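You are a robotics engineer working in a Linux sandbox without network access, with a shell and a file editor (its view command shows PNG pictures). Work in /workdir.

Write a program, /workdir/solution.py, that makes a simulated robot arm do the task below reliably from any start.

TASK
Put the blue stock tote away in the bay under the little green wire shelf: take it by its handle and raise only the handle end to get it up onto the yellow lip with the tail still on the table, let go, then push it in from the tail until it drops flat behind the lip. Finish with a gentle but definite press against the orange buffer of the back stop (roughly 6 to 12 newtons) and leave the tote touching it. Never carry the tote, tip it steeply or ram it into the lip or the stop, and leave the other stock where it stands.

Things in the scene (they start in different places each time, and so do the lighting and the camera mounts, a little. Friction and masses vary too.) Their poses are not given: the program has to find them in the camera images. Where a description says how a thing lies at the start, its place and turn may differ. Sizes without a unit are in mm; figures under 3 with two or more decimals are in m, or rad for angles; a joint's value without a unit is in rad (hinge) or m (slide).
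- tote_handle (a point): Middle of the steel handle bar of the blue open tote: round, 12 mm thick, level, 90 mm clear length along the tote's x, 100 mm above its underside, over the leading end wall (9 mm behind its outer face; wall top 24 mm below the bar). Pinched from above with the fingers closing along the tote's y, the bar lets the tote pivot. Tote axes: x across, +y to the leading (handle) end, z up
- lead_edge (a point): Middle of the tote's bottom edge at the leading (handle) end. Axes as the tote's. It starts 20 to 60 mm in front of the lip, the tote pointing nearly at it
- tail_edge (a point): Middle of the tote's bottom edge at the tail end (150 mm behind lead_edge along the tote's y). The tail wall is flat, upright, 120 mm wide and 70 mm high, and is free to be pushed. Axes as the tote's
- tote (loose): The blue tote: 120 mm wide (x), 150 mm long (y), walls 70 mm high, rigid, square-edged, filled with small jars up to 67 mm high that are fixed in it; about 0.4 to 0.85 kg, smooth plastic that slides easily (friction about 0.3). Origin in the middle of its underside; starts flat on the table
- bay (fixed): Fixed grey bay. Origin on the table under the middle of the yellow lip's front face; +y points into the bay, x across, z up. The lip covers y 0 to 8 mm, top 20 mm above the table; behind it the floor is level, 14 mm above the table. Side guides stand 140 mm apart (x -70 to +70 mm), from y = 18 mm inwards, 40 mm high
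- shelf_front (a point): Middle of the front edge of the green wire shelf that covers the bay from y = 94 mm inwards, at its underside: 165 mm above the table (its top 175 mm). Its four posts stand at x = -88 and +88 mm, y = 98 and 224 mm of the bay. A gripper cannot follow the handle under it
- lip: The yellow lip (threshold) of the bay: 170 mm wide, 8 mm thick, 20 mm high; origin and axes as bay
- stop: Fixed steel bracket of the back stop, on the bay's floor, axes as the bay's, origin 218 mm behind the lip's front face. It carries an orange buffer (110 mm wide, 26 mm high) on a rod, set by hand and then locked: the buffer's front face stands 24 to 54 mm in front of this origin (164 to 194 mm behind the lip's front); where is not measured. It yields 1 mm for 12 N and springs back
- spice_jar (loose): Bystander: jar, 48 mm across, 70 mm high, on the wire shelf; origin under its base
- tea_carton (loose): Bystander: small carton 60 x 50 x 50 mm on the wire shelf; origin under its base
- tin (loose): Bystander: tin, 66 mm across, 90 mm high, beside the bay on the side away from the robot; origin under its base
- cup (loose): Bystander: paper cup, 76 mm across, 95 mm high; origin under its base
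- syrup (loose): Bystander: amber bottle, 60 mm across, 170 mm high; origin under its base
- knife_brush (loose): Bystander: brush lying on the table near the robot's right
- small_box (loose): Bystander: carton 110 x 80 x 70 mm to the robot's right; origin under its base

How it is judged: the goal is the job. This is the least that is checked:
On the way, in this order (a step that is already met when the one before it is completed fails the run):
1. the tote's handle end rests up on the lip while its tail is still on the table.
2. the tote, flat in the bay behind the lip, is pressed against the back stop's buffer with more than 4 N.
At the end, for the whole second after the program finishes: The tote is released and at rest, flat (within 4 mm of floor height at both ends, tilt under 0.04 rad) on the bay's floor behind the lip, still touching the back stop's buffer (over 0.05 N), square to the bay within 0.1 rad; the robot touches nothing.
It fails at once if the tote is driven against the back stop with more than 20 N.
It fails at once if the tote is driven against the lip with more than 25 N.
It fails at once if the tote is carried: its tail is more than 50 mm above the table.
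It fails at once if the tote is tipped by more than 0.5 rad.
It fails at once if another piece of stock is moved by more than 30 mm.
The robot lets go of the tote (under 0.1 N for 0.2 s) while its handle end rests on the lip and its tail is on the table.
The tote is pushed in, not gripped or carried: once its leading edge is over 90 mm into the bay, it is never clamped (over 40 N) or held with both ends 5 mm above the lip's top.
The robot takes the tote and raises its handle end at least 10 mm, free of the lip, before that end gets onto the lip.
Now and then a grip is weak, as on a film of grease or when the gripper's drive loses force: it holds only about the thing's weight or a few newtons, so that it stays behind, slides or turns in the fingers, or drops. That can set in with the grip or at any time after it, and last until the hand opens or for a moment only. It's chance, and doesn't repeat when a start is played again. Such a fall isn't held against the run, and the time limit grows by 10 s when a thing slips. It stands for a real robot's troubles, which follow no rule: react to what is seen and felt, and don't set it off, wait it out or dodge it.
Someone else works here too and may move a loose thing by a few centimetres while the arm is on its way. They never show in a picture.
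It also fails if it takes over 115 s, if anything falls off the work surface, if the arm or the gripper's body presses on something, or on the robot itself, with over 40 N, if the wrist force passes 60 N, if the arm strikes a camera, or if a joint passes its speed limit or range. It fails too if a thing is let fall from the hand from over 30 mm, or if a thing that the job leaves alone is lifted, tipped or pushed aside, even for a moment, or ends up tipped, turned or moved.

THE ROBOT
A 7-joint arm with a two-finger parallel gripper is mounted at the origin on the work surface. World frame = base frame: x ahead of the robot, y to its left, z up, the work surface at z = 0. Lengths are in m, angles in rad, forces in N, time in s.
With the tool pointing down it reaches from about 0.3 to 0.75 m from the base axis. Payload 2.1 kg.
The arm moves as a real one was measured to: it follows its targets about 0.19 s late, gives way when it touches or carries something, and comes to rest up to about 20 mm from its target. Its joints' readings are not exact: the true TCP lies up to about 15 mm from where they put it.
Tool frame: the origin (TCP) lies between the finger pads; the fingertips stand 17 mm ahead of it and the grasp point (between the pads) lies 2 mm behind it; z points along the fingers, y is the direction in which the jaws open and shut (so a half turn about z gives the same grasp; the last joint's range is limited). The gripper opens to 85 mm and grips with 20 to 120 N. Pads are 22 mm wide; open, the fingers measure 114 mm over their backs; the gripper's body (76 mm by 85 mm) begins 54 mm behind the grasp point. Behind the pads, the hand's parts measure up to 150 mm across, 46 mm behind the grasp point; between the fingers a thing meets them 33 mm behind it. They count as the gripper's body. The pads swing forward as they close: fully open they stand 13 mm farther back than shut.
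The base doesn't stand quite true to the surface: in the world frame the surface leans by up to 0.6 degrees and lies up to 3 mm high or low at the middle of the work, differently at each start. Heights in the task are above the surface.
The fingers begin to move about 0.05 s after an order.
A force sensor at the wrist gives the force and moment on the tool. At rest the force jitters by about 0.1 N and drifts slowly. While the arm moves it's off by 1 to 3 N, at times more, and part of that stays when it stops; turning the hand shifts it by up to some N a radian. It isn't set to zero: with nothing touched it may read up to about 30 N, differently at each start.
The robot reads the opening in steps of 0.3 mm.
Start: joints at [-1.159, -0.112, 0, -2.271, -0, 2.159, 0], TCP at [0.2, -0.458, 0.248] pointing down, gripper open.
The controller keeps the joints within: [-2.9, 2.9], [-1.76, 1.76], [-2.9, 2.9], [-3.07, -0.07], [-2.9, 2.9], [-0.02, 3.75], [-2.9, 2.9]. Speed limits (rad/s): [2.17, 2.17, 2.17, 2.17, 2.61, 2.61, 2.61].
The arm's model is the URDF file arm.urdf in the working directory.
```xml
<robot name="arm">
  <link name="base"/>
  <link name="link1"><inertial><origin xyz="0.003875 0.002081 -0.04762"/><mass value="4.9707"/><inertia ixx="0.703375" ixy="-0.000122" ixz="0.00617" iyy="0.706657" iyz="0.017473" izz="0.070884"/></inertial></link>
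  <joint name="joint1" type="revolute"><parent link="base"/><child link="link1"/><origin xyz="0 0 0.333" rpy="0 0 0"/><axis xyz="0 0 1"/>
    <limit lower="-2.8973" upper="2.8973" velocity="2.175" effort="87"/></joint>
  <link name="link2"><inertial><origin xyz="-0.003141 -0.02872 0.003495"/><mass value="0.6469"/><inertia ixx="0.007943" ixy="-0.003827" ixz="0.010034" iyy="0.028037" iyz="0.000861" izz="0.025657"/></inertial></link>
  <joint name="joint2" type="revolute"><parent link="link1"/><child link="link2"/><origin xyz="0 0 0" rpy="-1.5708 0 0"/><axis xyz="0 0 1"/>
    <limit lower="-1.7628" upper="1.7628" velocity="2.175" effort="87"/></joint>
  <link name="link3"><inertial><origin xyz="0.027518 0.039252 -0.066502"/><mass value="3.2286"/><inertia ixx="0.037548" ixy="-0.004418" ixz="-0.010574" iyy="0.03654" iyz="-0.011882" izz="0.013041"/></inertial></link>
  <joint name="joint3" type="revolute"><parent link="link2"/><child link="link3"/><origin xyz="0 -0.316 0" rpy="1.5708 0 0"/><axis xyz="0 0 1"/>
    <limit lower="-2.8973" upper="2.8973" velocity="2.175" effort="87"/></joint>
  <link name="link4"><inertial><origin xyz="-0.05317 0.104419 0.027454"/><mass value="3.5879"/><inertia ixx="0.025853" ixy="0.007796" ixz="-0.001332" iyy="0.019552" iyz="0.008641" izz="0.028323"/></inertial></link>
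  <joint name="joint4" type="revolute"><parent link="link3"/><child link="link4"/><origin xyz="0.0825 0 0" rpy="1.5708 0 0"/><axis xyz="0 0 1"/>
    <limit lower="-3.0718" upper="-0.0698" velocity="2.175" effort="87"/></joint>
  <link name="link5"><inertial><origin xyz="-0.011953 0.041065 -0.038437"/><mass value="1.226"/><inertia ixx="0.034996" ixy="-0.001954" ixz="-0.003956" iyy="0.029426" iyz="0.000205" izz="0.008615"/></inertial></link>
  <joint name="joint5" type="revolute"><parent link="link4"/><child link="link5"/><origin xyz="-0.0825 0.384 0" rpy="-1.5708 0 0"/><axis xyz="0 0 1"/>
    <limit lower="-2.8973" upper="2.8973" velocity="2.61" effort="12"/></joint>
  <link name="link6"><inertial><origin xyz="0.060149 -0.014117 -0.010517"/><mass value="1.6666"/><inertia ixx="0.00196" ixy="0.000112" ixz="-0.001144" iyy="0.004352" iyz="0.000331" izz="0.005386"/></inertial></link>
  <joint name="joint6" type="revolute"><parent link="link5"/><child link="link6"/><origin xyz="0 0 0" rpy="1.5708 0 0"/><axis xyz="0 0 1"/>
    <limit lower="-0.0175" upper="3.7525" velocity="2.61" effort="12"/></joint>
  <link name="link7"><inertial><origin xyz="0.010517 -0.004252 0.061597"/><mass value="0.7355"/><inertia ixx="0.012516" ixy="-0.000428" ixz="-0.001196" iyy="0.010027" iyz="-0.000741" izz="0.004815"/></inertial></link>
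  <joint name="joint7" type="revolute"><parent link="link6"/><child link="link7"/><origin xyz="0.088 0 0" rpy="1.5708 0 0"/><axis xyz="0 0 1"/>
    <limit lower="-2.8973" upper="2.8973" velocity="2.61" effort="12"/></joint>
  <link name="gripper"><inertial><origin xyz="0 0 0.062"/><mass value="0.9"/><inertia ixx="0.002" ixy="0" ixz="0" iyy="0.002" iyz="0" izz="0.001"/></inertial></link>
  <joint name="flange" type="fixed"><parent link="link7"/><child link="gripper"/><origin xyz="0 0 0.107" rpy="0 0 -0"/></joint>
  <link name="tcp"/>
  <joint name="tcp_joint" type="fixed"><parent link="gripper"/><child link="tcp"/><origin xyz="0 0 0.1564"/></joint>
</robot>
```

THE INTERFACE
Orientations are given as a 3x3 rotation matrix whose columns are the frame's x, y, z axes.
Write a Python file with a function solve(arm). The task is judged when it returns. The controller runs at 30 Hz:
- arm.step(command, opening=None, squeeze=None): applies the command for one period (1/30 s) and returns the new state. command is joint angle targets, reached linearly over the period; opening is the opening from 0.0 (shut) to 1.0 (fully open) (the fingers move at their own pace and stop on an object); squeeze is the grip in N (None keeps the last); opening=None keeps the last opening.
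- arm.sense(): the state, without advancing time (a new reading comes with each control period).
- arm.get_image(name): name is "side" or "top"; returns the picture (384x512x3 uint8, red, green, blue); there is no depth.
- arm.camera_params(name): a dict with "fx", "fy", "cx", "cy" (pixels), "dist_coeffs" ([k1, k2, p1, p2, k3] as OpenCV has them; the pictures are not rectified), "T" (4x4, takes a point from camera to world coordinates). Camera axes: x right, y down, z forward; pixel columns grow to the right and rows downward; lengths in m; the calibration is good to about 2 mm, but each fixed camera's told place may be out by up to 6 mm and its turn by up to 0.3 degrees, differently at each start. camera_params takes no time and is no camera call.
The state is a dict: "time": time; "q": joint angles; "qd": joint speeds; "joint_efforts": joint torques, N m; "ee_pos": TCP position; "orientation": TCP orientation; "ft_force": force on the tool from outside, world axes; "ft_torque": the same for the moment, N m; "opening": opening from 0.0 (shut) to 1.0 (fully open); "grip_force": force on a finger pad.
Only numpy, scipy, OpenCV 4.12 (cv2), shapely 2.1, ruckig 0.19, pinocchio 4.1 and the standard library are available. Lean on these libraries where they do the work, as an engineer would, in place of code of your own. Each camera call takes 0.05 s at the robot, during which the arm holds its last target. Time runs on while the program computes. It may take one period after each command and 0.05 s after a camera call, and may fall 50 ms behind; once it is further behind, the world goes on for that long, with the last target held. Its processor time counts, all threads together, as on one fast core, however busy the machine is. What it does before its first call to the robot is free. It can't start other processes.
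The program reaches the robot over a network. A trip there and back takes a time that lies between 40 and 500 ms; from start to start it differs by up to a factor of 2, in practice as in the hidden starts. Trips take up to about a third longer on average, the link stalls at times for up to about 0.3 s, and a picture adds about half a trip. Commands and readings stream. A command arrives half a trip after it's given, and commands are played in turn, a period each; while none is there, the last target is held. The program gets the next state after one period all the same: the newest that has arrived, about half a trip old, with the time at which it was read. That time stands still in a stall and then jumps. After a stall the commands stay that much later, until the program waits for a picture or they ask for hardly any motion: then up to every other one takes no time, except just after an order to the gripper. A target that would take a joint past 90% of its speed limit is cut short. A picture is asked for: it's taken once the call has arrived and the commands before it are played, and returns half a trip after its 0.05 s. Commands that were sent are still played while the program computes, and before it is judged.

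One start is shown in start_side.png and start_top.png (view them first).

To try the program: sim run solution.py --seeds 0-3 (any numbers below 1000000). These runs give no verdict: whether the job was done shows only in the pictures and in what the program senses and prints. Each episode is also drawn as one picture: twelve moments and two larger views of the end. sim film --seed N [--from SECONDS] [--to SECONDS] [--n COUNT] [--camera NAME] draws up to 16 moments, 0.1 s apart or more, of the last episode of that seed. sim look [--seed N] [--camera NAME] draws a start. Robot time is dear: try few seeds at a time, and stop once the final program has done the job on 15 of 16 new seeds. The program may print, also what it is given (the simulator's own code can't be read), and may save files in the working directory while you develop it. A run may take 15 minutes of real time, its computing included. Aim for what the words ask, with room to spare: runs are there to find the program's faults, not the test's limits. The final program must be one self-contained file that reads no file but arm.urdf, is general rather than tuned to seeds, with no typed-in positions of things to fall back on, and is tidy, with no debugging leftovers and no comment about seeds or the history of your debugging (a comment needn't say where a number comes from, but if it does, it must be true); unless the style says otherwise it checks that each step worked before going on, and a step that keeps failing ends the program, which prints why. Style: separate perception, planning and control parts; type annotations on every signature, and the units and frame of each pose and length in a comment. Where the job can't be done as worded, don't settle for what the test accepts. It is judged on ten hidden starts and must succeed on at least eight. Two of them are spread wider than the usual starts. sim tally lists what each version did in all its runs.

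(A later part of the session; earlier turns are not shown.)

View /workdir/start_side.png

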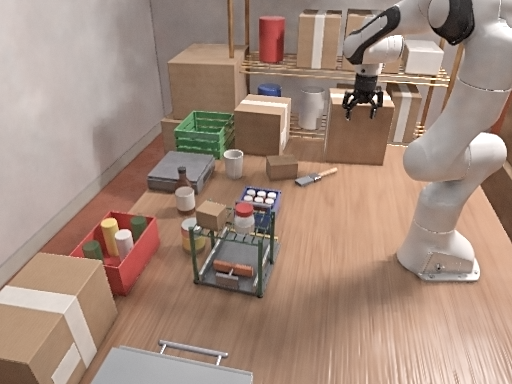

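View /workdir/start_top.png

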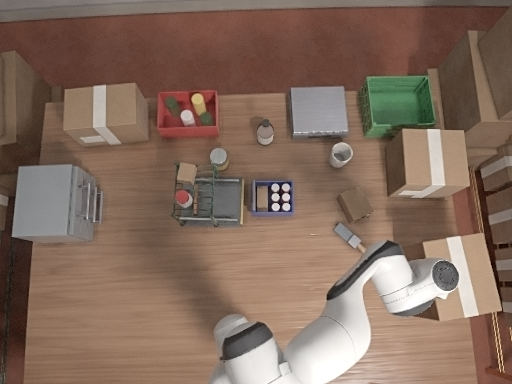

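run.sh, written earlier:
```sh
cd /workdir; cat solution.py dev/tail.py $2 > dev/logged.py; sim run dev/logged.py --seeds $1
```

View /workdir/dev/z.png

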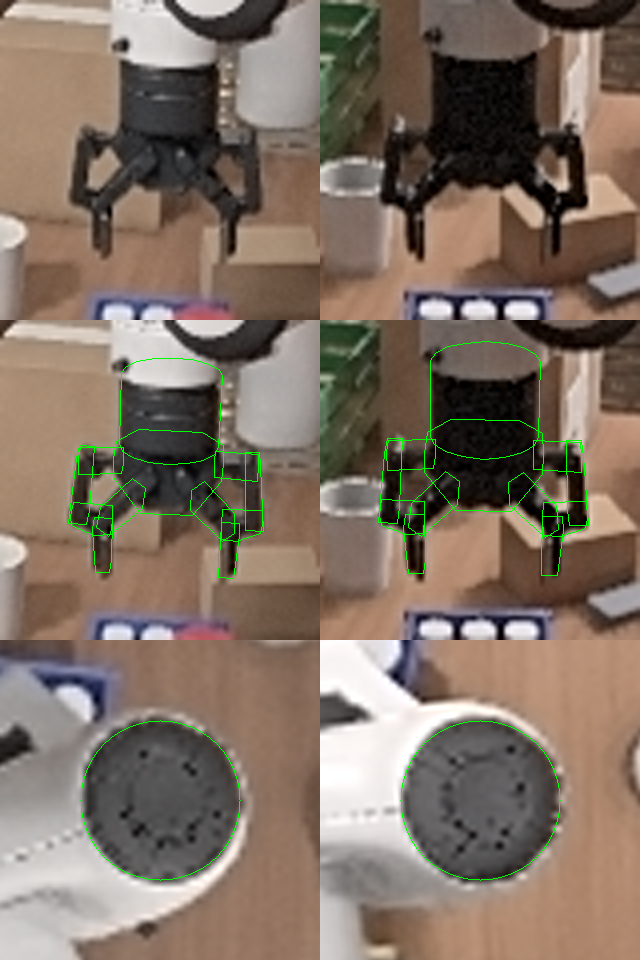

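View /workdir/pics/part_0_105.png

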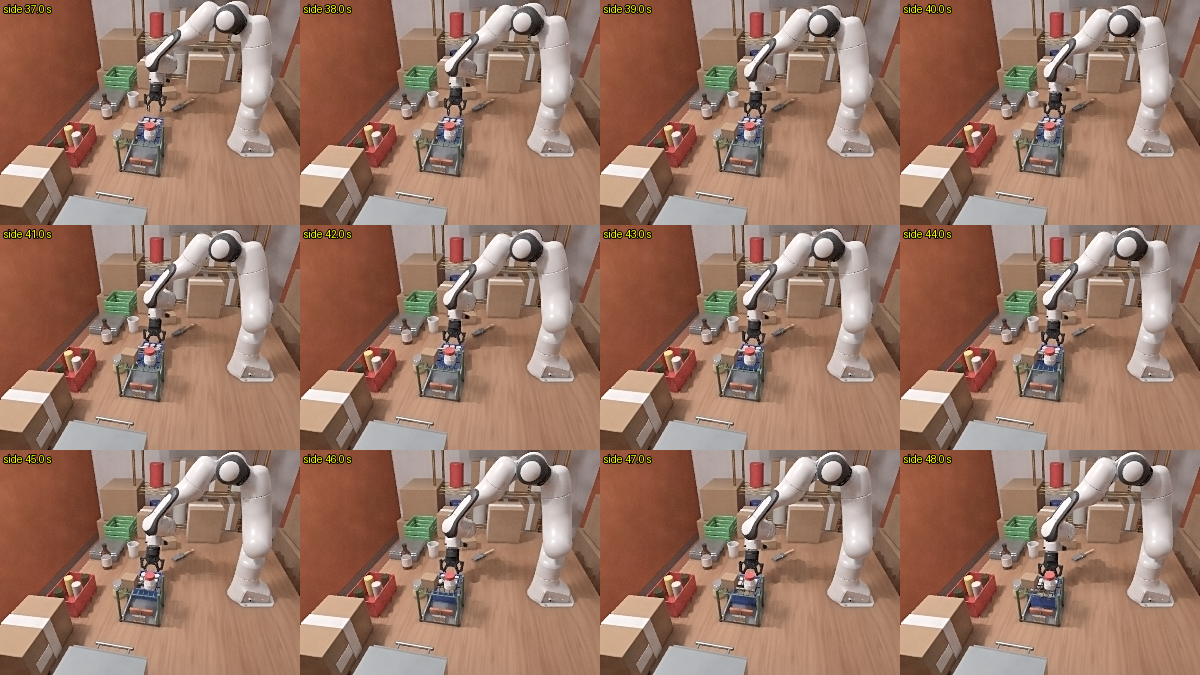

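```bash
cd /workdir; cat > dev/see.py <<'E'
_b=best_shift
def best_shift(*a):
    r=_b(*a); print("  ",r[0],round(r[1],2),end=""); return r
def _run(self): self.sight_hand(self.survey())
Job.run=_run
E
bash dev/run.sh 110 dev/see.py | grep -v drawn; F=$(ls -t dev/r*.pkl|head -1); python3 dev/ov.py $F; python3 - $F <<'E'
import sys,pickle
from solution import *
np.set_printoptions(precision=2,suppress=True,linewidth=200)
L=pickle.load(open(sys.argv[1],'rb')); top,side=Camera(L['cp']['top']),Camera(L['cp']['side']); ti,si=[m[2].astype(np.float32) for m in L['ims'][:2]]
t=tote_under(find_lids(ti,top),top); f=lids_fit(si,side,t); print(np.array([[f(np.array([x,y],float)) for x in range(-6,7)] for y in range(-6,10)]))
c=side.project(transform(t,LIDS_MIDDLE)).astype(int)-[40,30]; b=white_balanced(si); w=expit((.15-(b[...,0]-b[...,2])/(b.mean(-1)+25))/.03)*255
T=[cv2.resize(I[c[1]:c[1]+60,c[0]:c[0]+80,::-1],None,fx=8,fy=8,interpolation=cv2.INTER_CUBIC).clip(0,255).astype(np.uint8) for I in(si,np.dstack([w]*3))]
for u in (side.project(transform(t,np.c_[LID_GRID,np.zeros(6)]+LIDS_MIDDLE))-c+.5)*8: cv2.circle(T[0],tuple(u.astype(int)),3,(0,0,255),-1)
U=[]
for fn in("dev/r28438.pkl","dev/r63439.pkl"):
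    L=pickle.load(open(fn,'rb')); I=L['ims'][-1][2].copy(); I[blue_mask(I.astype(np.float32))]=(0,255,255); c=Camera(L['cp']['side']).project(Pose(L['chk'][-1][1]).translation).astype(int)-[55,30]
    U.append(cv2.resize(I[c[1]:c[1]+90,c[0]:c[0]+120,::-1],(640,480)))
cv2.imwrite("dev/z.png",np.hstack([cv2.imread("dev/z.png"),np.vstack(T),np.vstack(U)]))
E
```

View /workdir/dev/z.png

```text
seed 110: ran (6.92 s, 0.39 s of it while the program computed)
  peaks (forces smoothed over 0.04 s; joint_speed as a share of its limit): {'wrist_N': 1.3, 'joint_speed': 0.36}
  printed:
       [3.9 2.6] 0.530.0 survey: lead [-14.8 -25.2   0. ] yaw 0.051 off [0. 0. 0.] bay [515.6 167.8] -0.00
       [-0.7  5.3] 0.96   [-3.4 -8.6] 0.885.5 sight_hand: lead [-14.8 -25.2   0. ] yaw 0.051 off [ 6.1 -0.6 24.1] bay [515.6 167.8] -0.00
    dev/r23262.pkl
1 run
0.88 0.96 0.96 0.88 dev/r23262.pkl [-3.4 -8.6] [-14.   1.   0.] [ 6.1 -0.6 24.1]
[[ 0.89  0.9   0.7   0.45  0.25  0.1  -0.01 -0.07 -0.09 -0.04  0.09  0.28  0.41]
 [ 0.78  0.78  0.6   0.39  0.23  0.12  0.05  0.03  0.06  0.15  0.34  0.58  0.75]
 [ 0.34  0.32  0.2   0.08 -0.02 -0.08 -0.11 -0.08 -0.01  0.13  0.36  0.62  0.79]
 [ 0.03 -0.05 -0.14 -0.23 -0.32 -0.38 -0.39 -0.34 -0.24 -0.06  0.16  0.35  0.46]
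 [-0.01 -0.11 -0.21 -0.33 -0.47 -0.56 -0.56 -0.5  -0.37 -0.2  -0.03  0.08  0.1 ]
 [ 0.11 -0.   -0.11 -0.24 -0.38 -0.47 -0.48 -0.4  -0.27 -0.12 -0.02  0.01 -0.02]
 [ 0.26  0.14  0.04 -0.06 -0.15 -0.22 -0.22 -0.16 -0.04  0.07  0.12  0.11  0.05]
 [ 0.41  0.29  0.2   0.13  0.06  0.02  0.02  0.07  0.17  0.26  0.29  0.26  0.18]
 [ 0.35  0.27  0.21  0.16  0.11  0.09  0.12  0.19  0.32  0.44  0.48  0.42  0.32]
 [ 0.06  0.02 -0.   -0.02 -0.03 -0.02  0.04  0.16  0.31  0.45  0.51  0.44  0.34]
 [-0.25 -0.27 -0.28 -0.29 -0.29 -0.24 -0.15 -0.02  0.12  0.23  0.27  0.23  0.17]
 [-0.33 -0.38 -0.42 -0.45 -0.45 -0.4  -0.32 -0.21 -0.12 -0.07 -0.07 -0.09 -0.11]
 [-0.18 -0.24 -0.31 -0.37 -0.38 -0.35 -0.29 -0.23 -0.2  -0.21 -0.24 -0.27 -0.3 ]
 [ 0.03 -0.02 -0.08 -0.13 -0.15 -0.13 -0.1  -0.07 -0.08 -0.12 -0.17 -0.22 -0.25]
 [ 0.22  0.2   0.16  0.11  0.09  0.09  0.11  0.12  0.11  0.05 -0.01 -0.05 -0.09]
 [ 0.31  0.3   0.28  0.25  0.23  0.23  0.26  0.28  0.26  0.2   0.14  0.12  0.11]]
```

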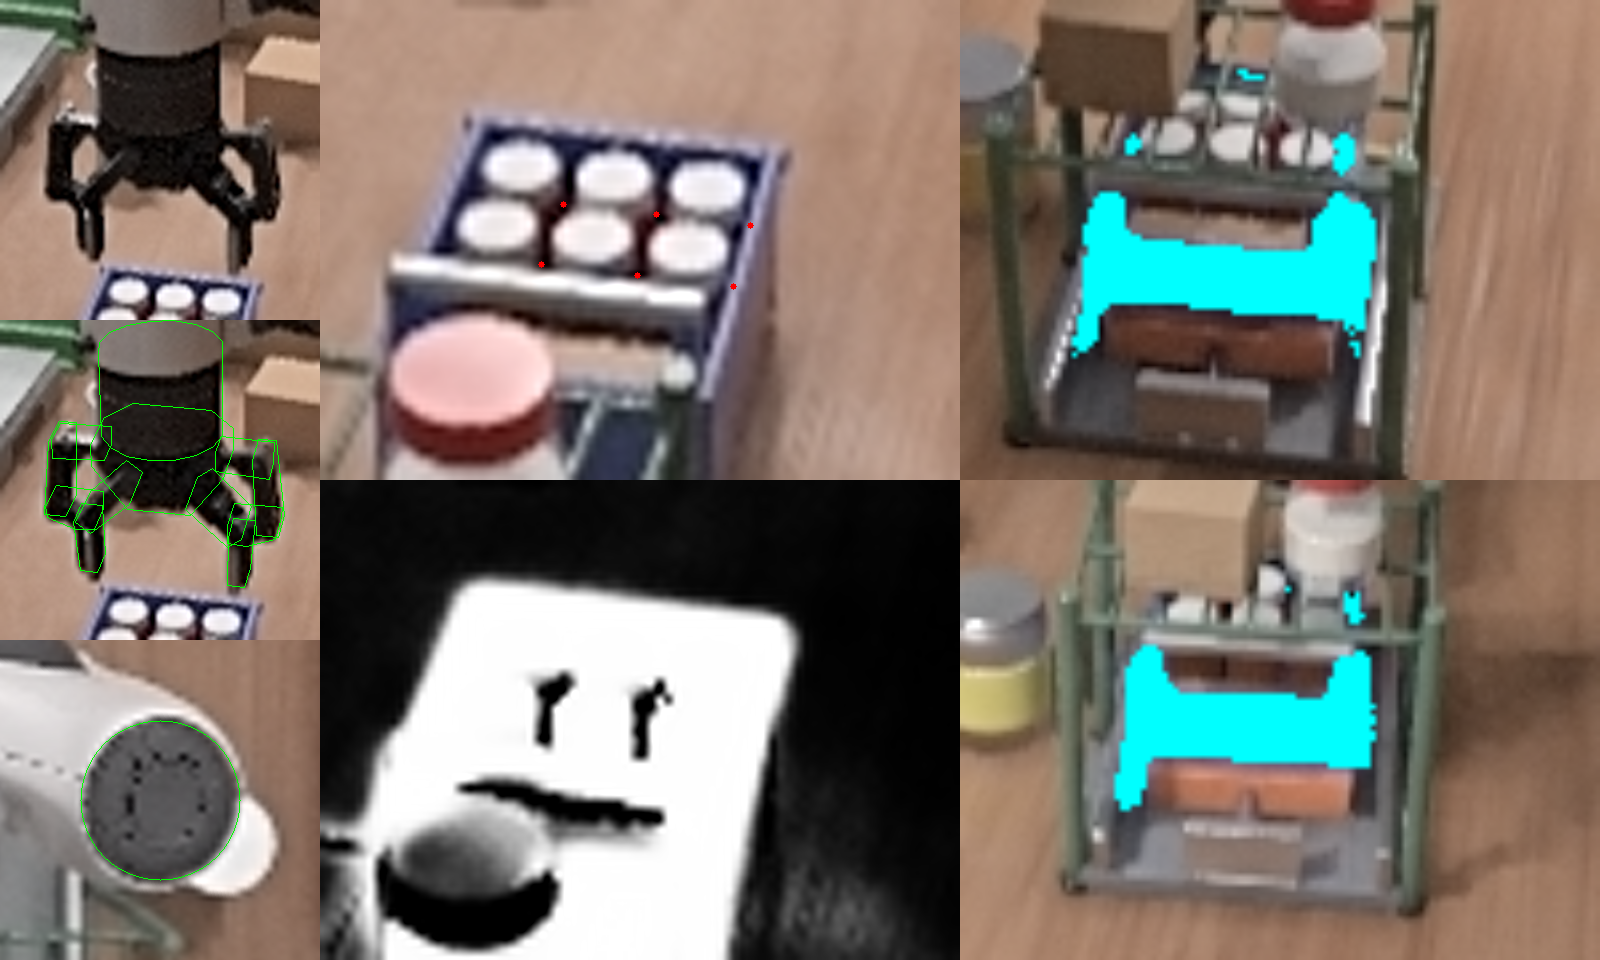

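```bash
cd /workdir; python3 - <<'E'
from dev.ed import Ed
e=Ed()
e.rep("def pitch_on_lip(",'''def tote_shift(image: Array, camera: Camera, tote: Pose, reach: tuple[int, int]) -> tuple[Array, float]:
    """How far (px, within reach) the tote lies from tote (tail frame in the scene), and its lids' likeness.

    The lids also fit when they are off by one jar, so the blue rim around them picks the right match.
    """
    tail_rim = [(x, 0.002, TOTE_HEIGHT - 0.002) for x in np.linspace(-0.055, 0.055, 20)]  # m, tail frame
    side_rims = list(product((-0.056, 0.056), np.linspace(0.0, 0.06, 10), (TOTE_HEIGHT,)))
    outward = [(0.0, -0.012, 0.008)] * len(tail_rim) + [(0.015 * np.sign(x), 0.0, 0.0) for x, _, _ in side_rims]
    rim = np.array(tail_rim + side_rims)
    on_rim, off_rim = (camera.project(transform(tote, points)) for points in (rim, rim + outward))
    blue, lids = np.tanh(blueness(image) / 0.1), lids_fit(image, camera, tote)

    def fit(shift: Array) -> float:
        return lids(shift) + 0.4 * float(np.mean(sample(blue, on_rim + shift) - sample(blue, off_rim + shift)))

    rough, _ = best_shift(fit, reach, 1)
    return polish(lids, rough, [0.3, 0.3])


def pitch_on_lip(''')
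e.rep("best_shift(lids_fit(side_image, self.side, self.tote), (6, 3), 1)","tote_shift(side_image, self.side, self.tote, (12, 10))")
e.rep("best_shift(lids_fit(image, self.side, self.tote), (16, 8), 2)","tote_shift(image, self.side, self.tote, (16, 9))")
e.rep("if score < 0.35 or","if score < 0.4 or")
e.rep("if np.linalg.norm(error) > 0.04:","if np.linalg.norm(error[:2]) > 0.035 or abs(error[2]) > 0.02:")
e.rep("stray < 20)","stray < 20 + 0.02 * within)")
e.rep("def open_hand_parts(",'''def lead_wall_is_at(image: Array, camera: Camera, tote: Pose) -> bool:
    """Whether there is blue where the tote (tail frame in the scene) has its leading wall, above the buffer."""
    wall = np.array(list(product(np.linspace(-0.045, 0.045, 19), (TOTE_LENGTH,), np.linspace(0.042, 0.062, 5))))
    return bool(np.median(sample(blueness(image), camera.project(transform(tote, wall)))) > 0.05)


def open_hand_parts(''')
e.cut('''        image = self.picture("side")
        seen =''',"        self.back_off()\n        if not seen",'        seen = lead_wall_is_at(self.picture("side"), self.side, stowed)\n')
e.rep('''            if stopped or not tote_is_at(self.picture("side"), self.side, tote, 2.5):
''','''            if tote is lined_up and not stopped:  # a handle that has slid down in the pads would bring it in low
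                stopped = not tote_is_at(self.picture("side"), self.side, tote, 2.5)
            if stopped:
''')
e.save()
e=Ed('dev/t3.py')
e.rep("best_shift(lids_fit(si,side,t),(6,3),1)","tote_shift(si,side,t,(12,10))");e.rep("best_shift(lids_fit(j,side,t),(6,3),1)","tote_shift(j,side,t,(12,10))");e.rep("best_shift(lids_fit(j,side,t),(16,8),2)","tote_shift(j,side,t,(16,9))"); e.save()
E
python3 dev/t3.py; python3 - <<'E'
import glob,pickle
from solution import *
np.set_printoptions(precision=1,suppress=True,linewidth=200)
for fn in glob.glob('dev/r*.pkl')+glob.glob('dev/old/r*.pkl'):
    L=pickle.load(open(fn,'rb')); top,side=Camera(L['cp']['top']),Camera(L['cp']['side']); ti,si=[m[2].astype(np.float32) for m in L['ims'][:2]]
    print(fn,tote_shift(si,side,tote_under(find_lids(ti,top),top),(12,10)),L['shift'],end=' '); side.shift=L['shift']
    if 'chk' in L:
        t=Pose(L['chk'][-1][1]); print([int(lead_wall_is_at(L['ims'][-1][2].astype(np.float32),side,t*make_pose([0,y,0]))) for y in(0,.02,.04)],end=' ')
        k,t,_,_=[c for c in L['chk'] if c[2]==2.5][1]; t=Pose(t); print([int(tote_is_at(L['ims'][k][2].astype(np.float32),side,t*make_pose([0,0,0],0,p),2.5)) for p in(0,.07,.1,.13,.2)],end='')
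    print()
E
```

```text
0 [1.9 0.6] 0.82 [0.3 0.1 0.1 0.1 0.1 0.  0.  0.1] [0.6 0.7 0.8 0.8 0.8 0.7 0.7 0.7] [0. 0. 0. 0. 0. 0. 0. 0.]
1 [-0.5 -1.9] 0.85 [0.  0.1 0.1 0.  0.  0.  0.  0. ] [0.8 0.9 0.8 0.8 0.8 0.8 0.8 0.9] [0. 0. 0. 0. 0. 0. 0. 0.]
2 [-0.1 -0.6] 0.78 [0.1 0.4 0.1 0.1 0.4 0.4 0.1 0.1] [0.8 0.6 0.9 0.8 0.6 0.6 0.9 0.8] [0. 0. 0. 0. 0. 0. 0. 0.]
3 [-0.5  1.1] 0.83 [0.  0.1 0.1 0.2 0.1 0.2 0.2 0.1] [0.8 0.8 0.7 0.7 0.8 0.7 0.6 0.8] [0. 0. 0. 0. 0. 0. 0. 0.]
4 [-2.1  0. ] 0.89 [0.2 0.1 0.2 0.1 0.1 0.1 0.1 0. ] [0.9 0.9 0.7 0.9 0.9 0.8 0.9 0.9] [0. 0. 0. 0. 0. 0. 0. 0.]
5 [-0.6 -0. ] 0.84 [0.  0.1 0.1 0.  0.1 0.  0.  0. ] [0.8 0.8 0.8 0.8 0.9 0.8 0.8 0.8] [0. 0. 0. 0. 0. 0. 0. 0.]
6 [-0.3 -0.9] 0.88 [0.  0.  0.4 0.1 0.  0.  0.  6.7] [0.9 0.9 0.5 0.9 0.9 0.9 0.9 0.7] [ 0.   0.   6.3  0.   0.   0.   0.  15.8]
7 [ 1.3 -1.3] 0.94 [0.3 0.  0.1 0.1 0.1 0.  0.1 0.2] [0.7 0.9 0.8 0.8 0.9 0.9 0.9 0.8] [0. 0. 0. 0. 0. 0. 0. 0.]
8 [-1.2 -0.4] 0.88 [0.1 0.1 0.1 0.1 0.  0.1 0.  0. ] [0.9 0.9 0.9 0.9 0.9 0.9 0.9 0.8] [0. 0. 0. 0. 0. 0. 0. 0.]
9 [0.4 2.3] 0.77 [ 0.2  0.1  0.2 10.7  0.2  0.2 10.5 10.5] [0.8 0.8 0.8 0.7 0.7 0.8 0.8 0.7] [ 0.   0.   0.   0.   0.   0.  10.5  0. ]
10 [-0.6  1. ] 0.85 [0.1 0.1 0.1 0.2 0.  0.1 0.3 0. ] [0.8 0.9 0.8 0.9 0.8 0.9 0.7 0.8] [0. 0. 0. 0. 0. 0. 0. 0.]
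11 [-4.7 -0.9] 0.94 [0.  0.  0.1 0.1 0.1 0.1 0.1 0.1] [0.9 0.9 0.9 0.9 0.9 0.9 0.9 0.9] [0. 0. 0. 0. 0. 0. 0. 0.]
dev/r23262.pkl (array([-5.5, -5.7]), 0.9440920183599429) [3.9 2.6] 
dev/r63439.pkl (array([-1.4, -0.4]), 0.7537330674431135) [-1.4 -0.4] [1, 1, 0] [1, 0, 0, 0, 0]
dev/r28438.pkl (array([-2.4, -0.7]), 0.870112509274217) [-2.4 -0.7] [1, 1, 0] [1, 1, 1, 1, 0]
dev/old/r2866.pkl (array([ 2.5, -0.7]), 0.8607125900189997) [ 2.5 -0.7] [1, 1, 0] [1, 1, 0, 0, 0]
dev/old/r44181.pkl (array([-0.6,  1. ]), 0.8497416282587028) [-0.6  1. ] [1, 0, 0] [1, 1, 1, 1, 0]
dev/old/r70448.pkl (array([-0.9, -1.8]), 0.8968852142266768) [-0.9 -1.8] [1, 1, 0] [1, 1, 0, 0, 0]
dev/old/r4072.pkl (array([-4.7, -0.9]), 0.9367267223668787) [-4.7 -0.9] [1, 0, 0] [1, 1, 0, 0, 0]
```

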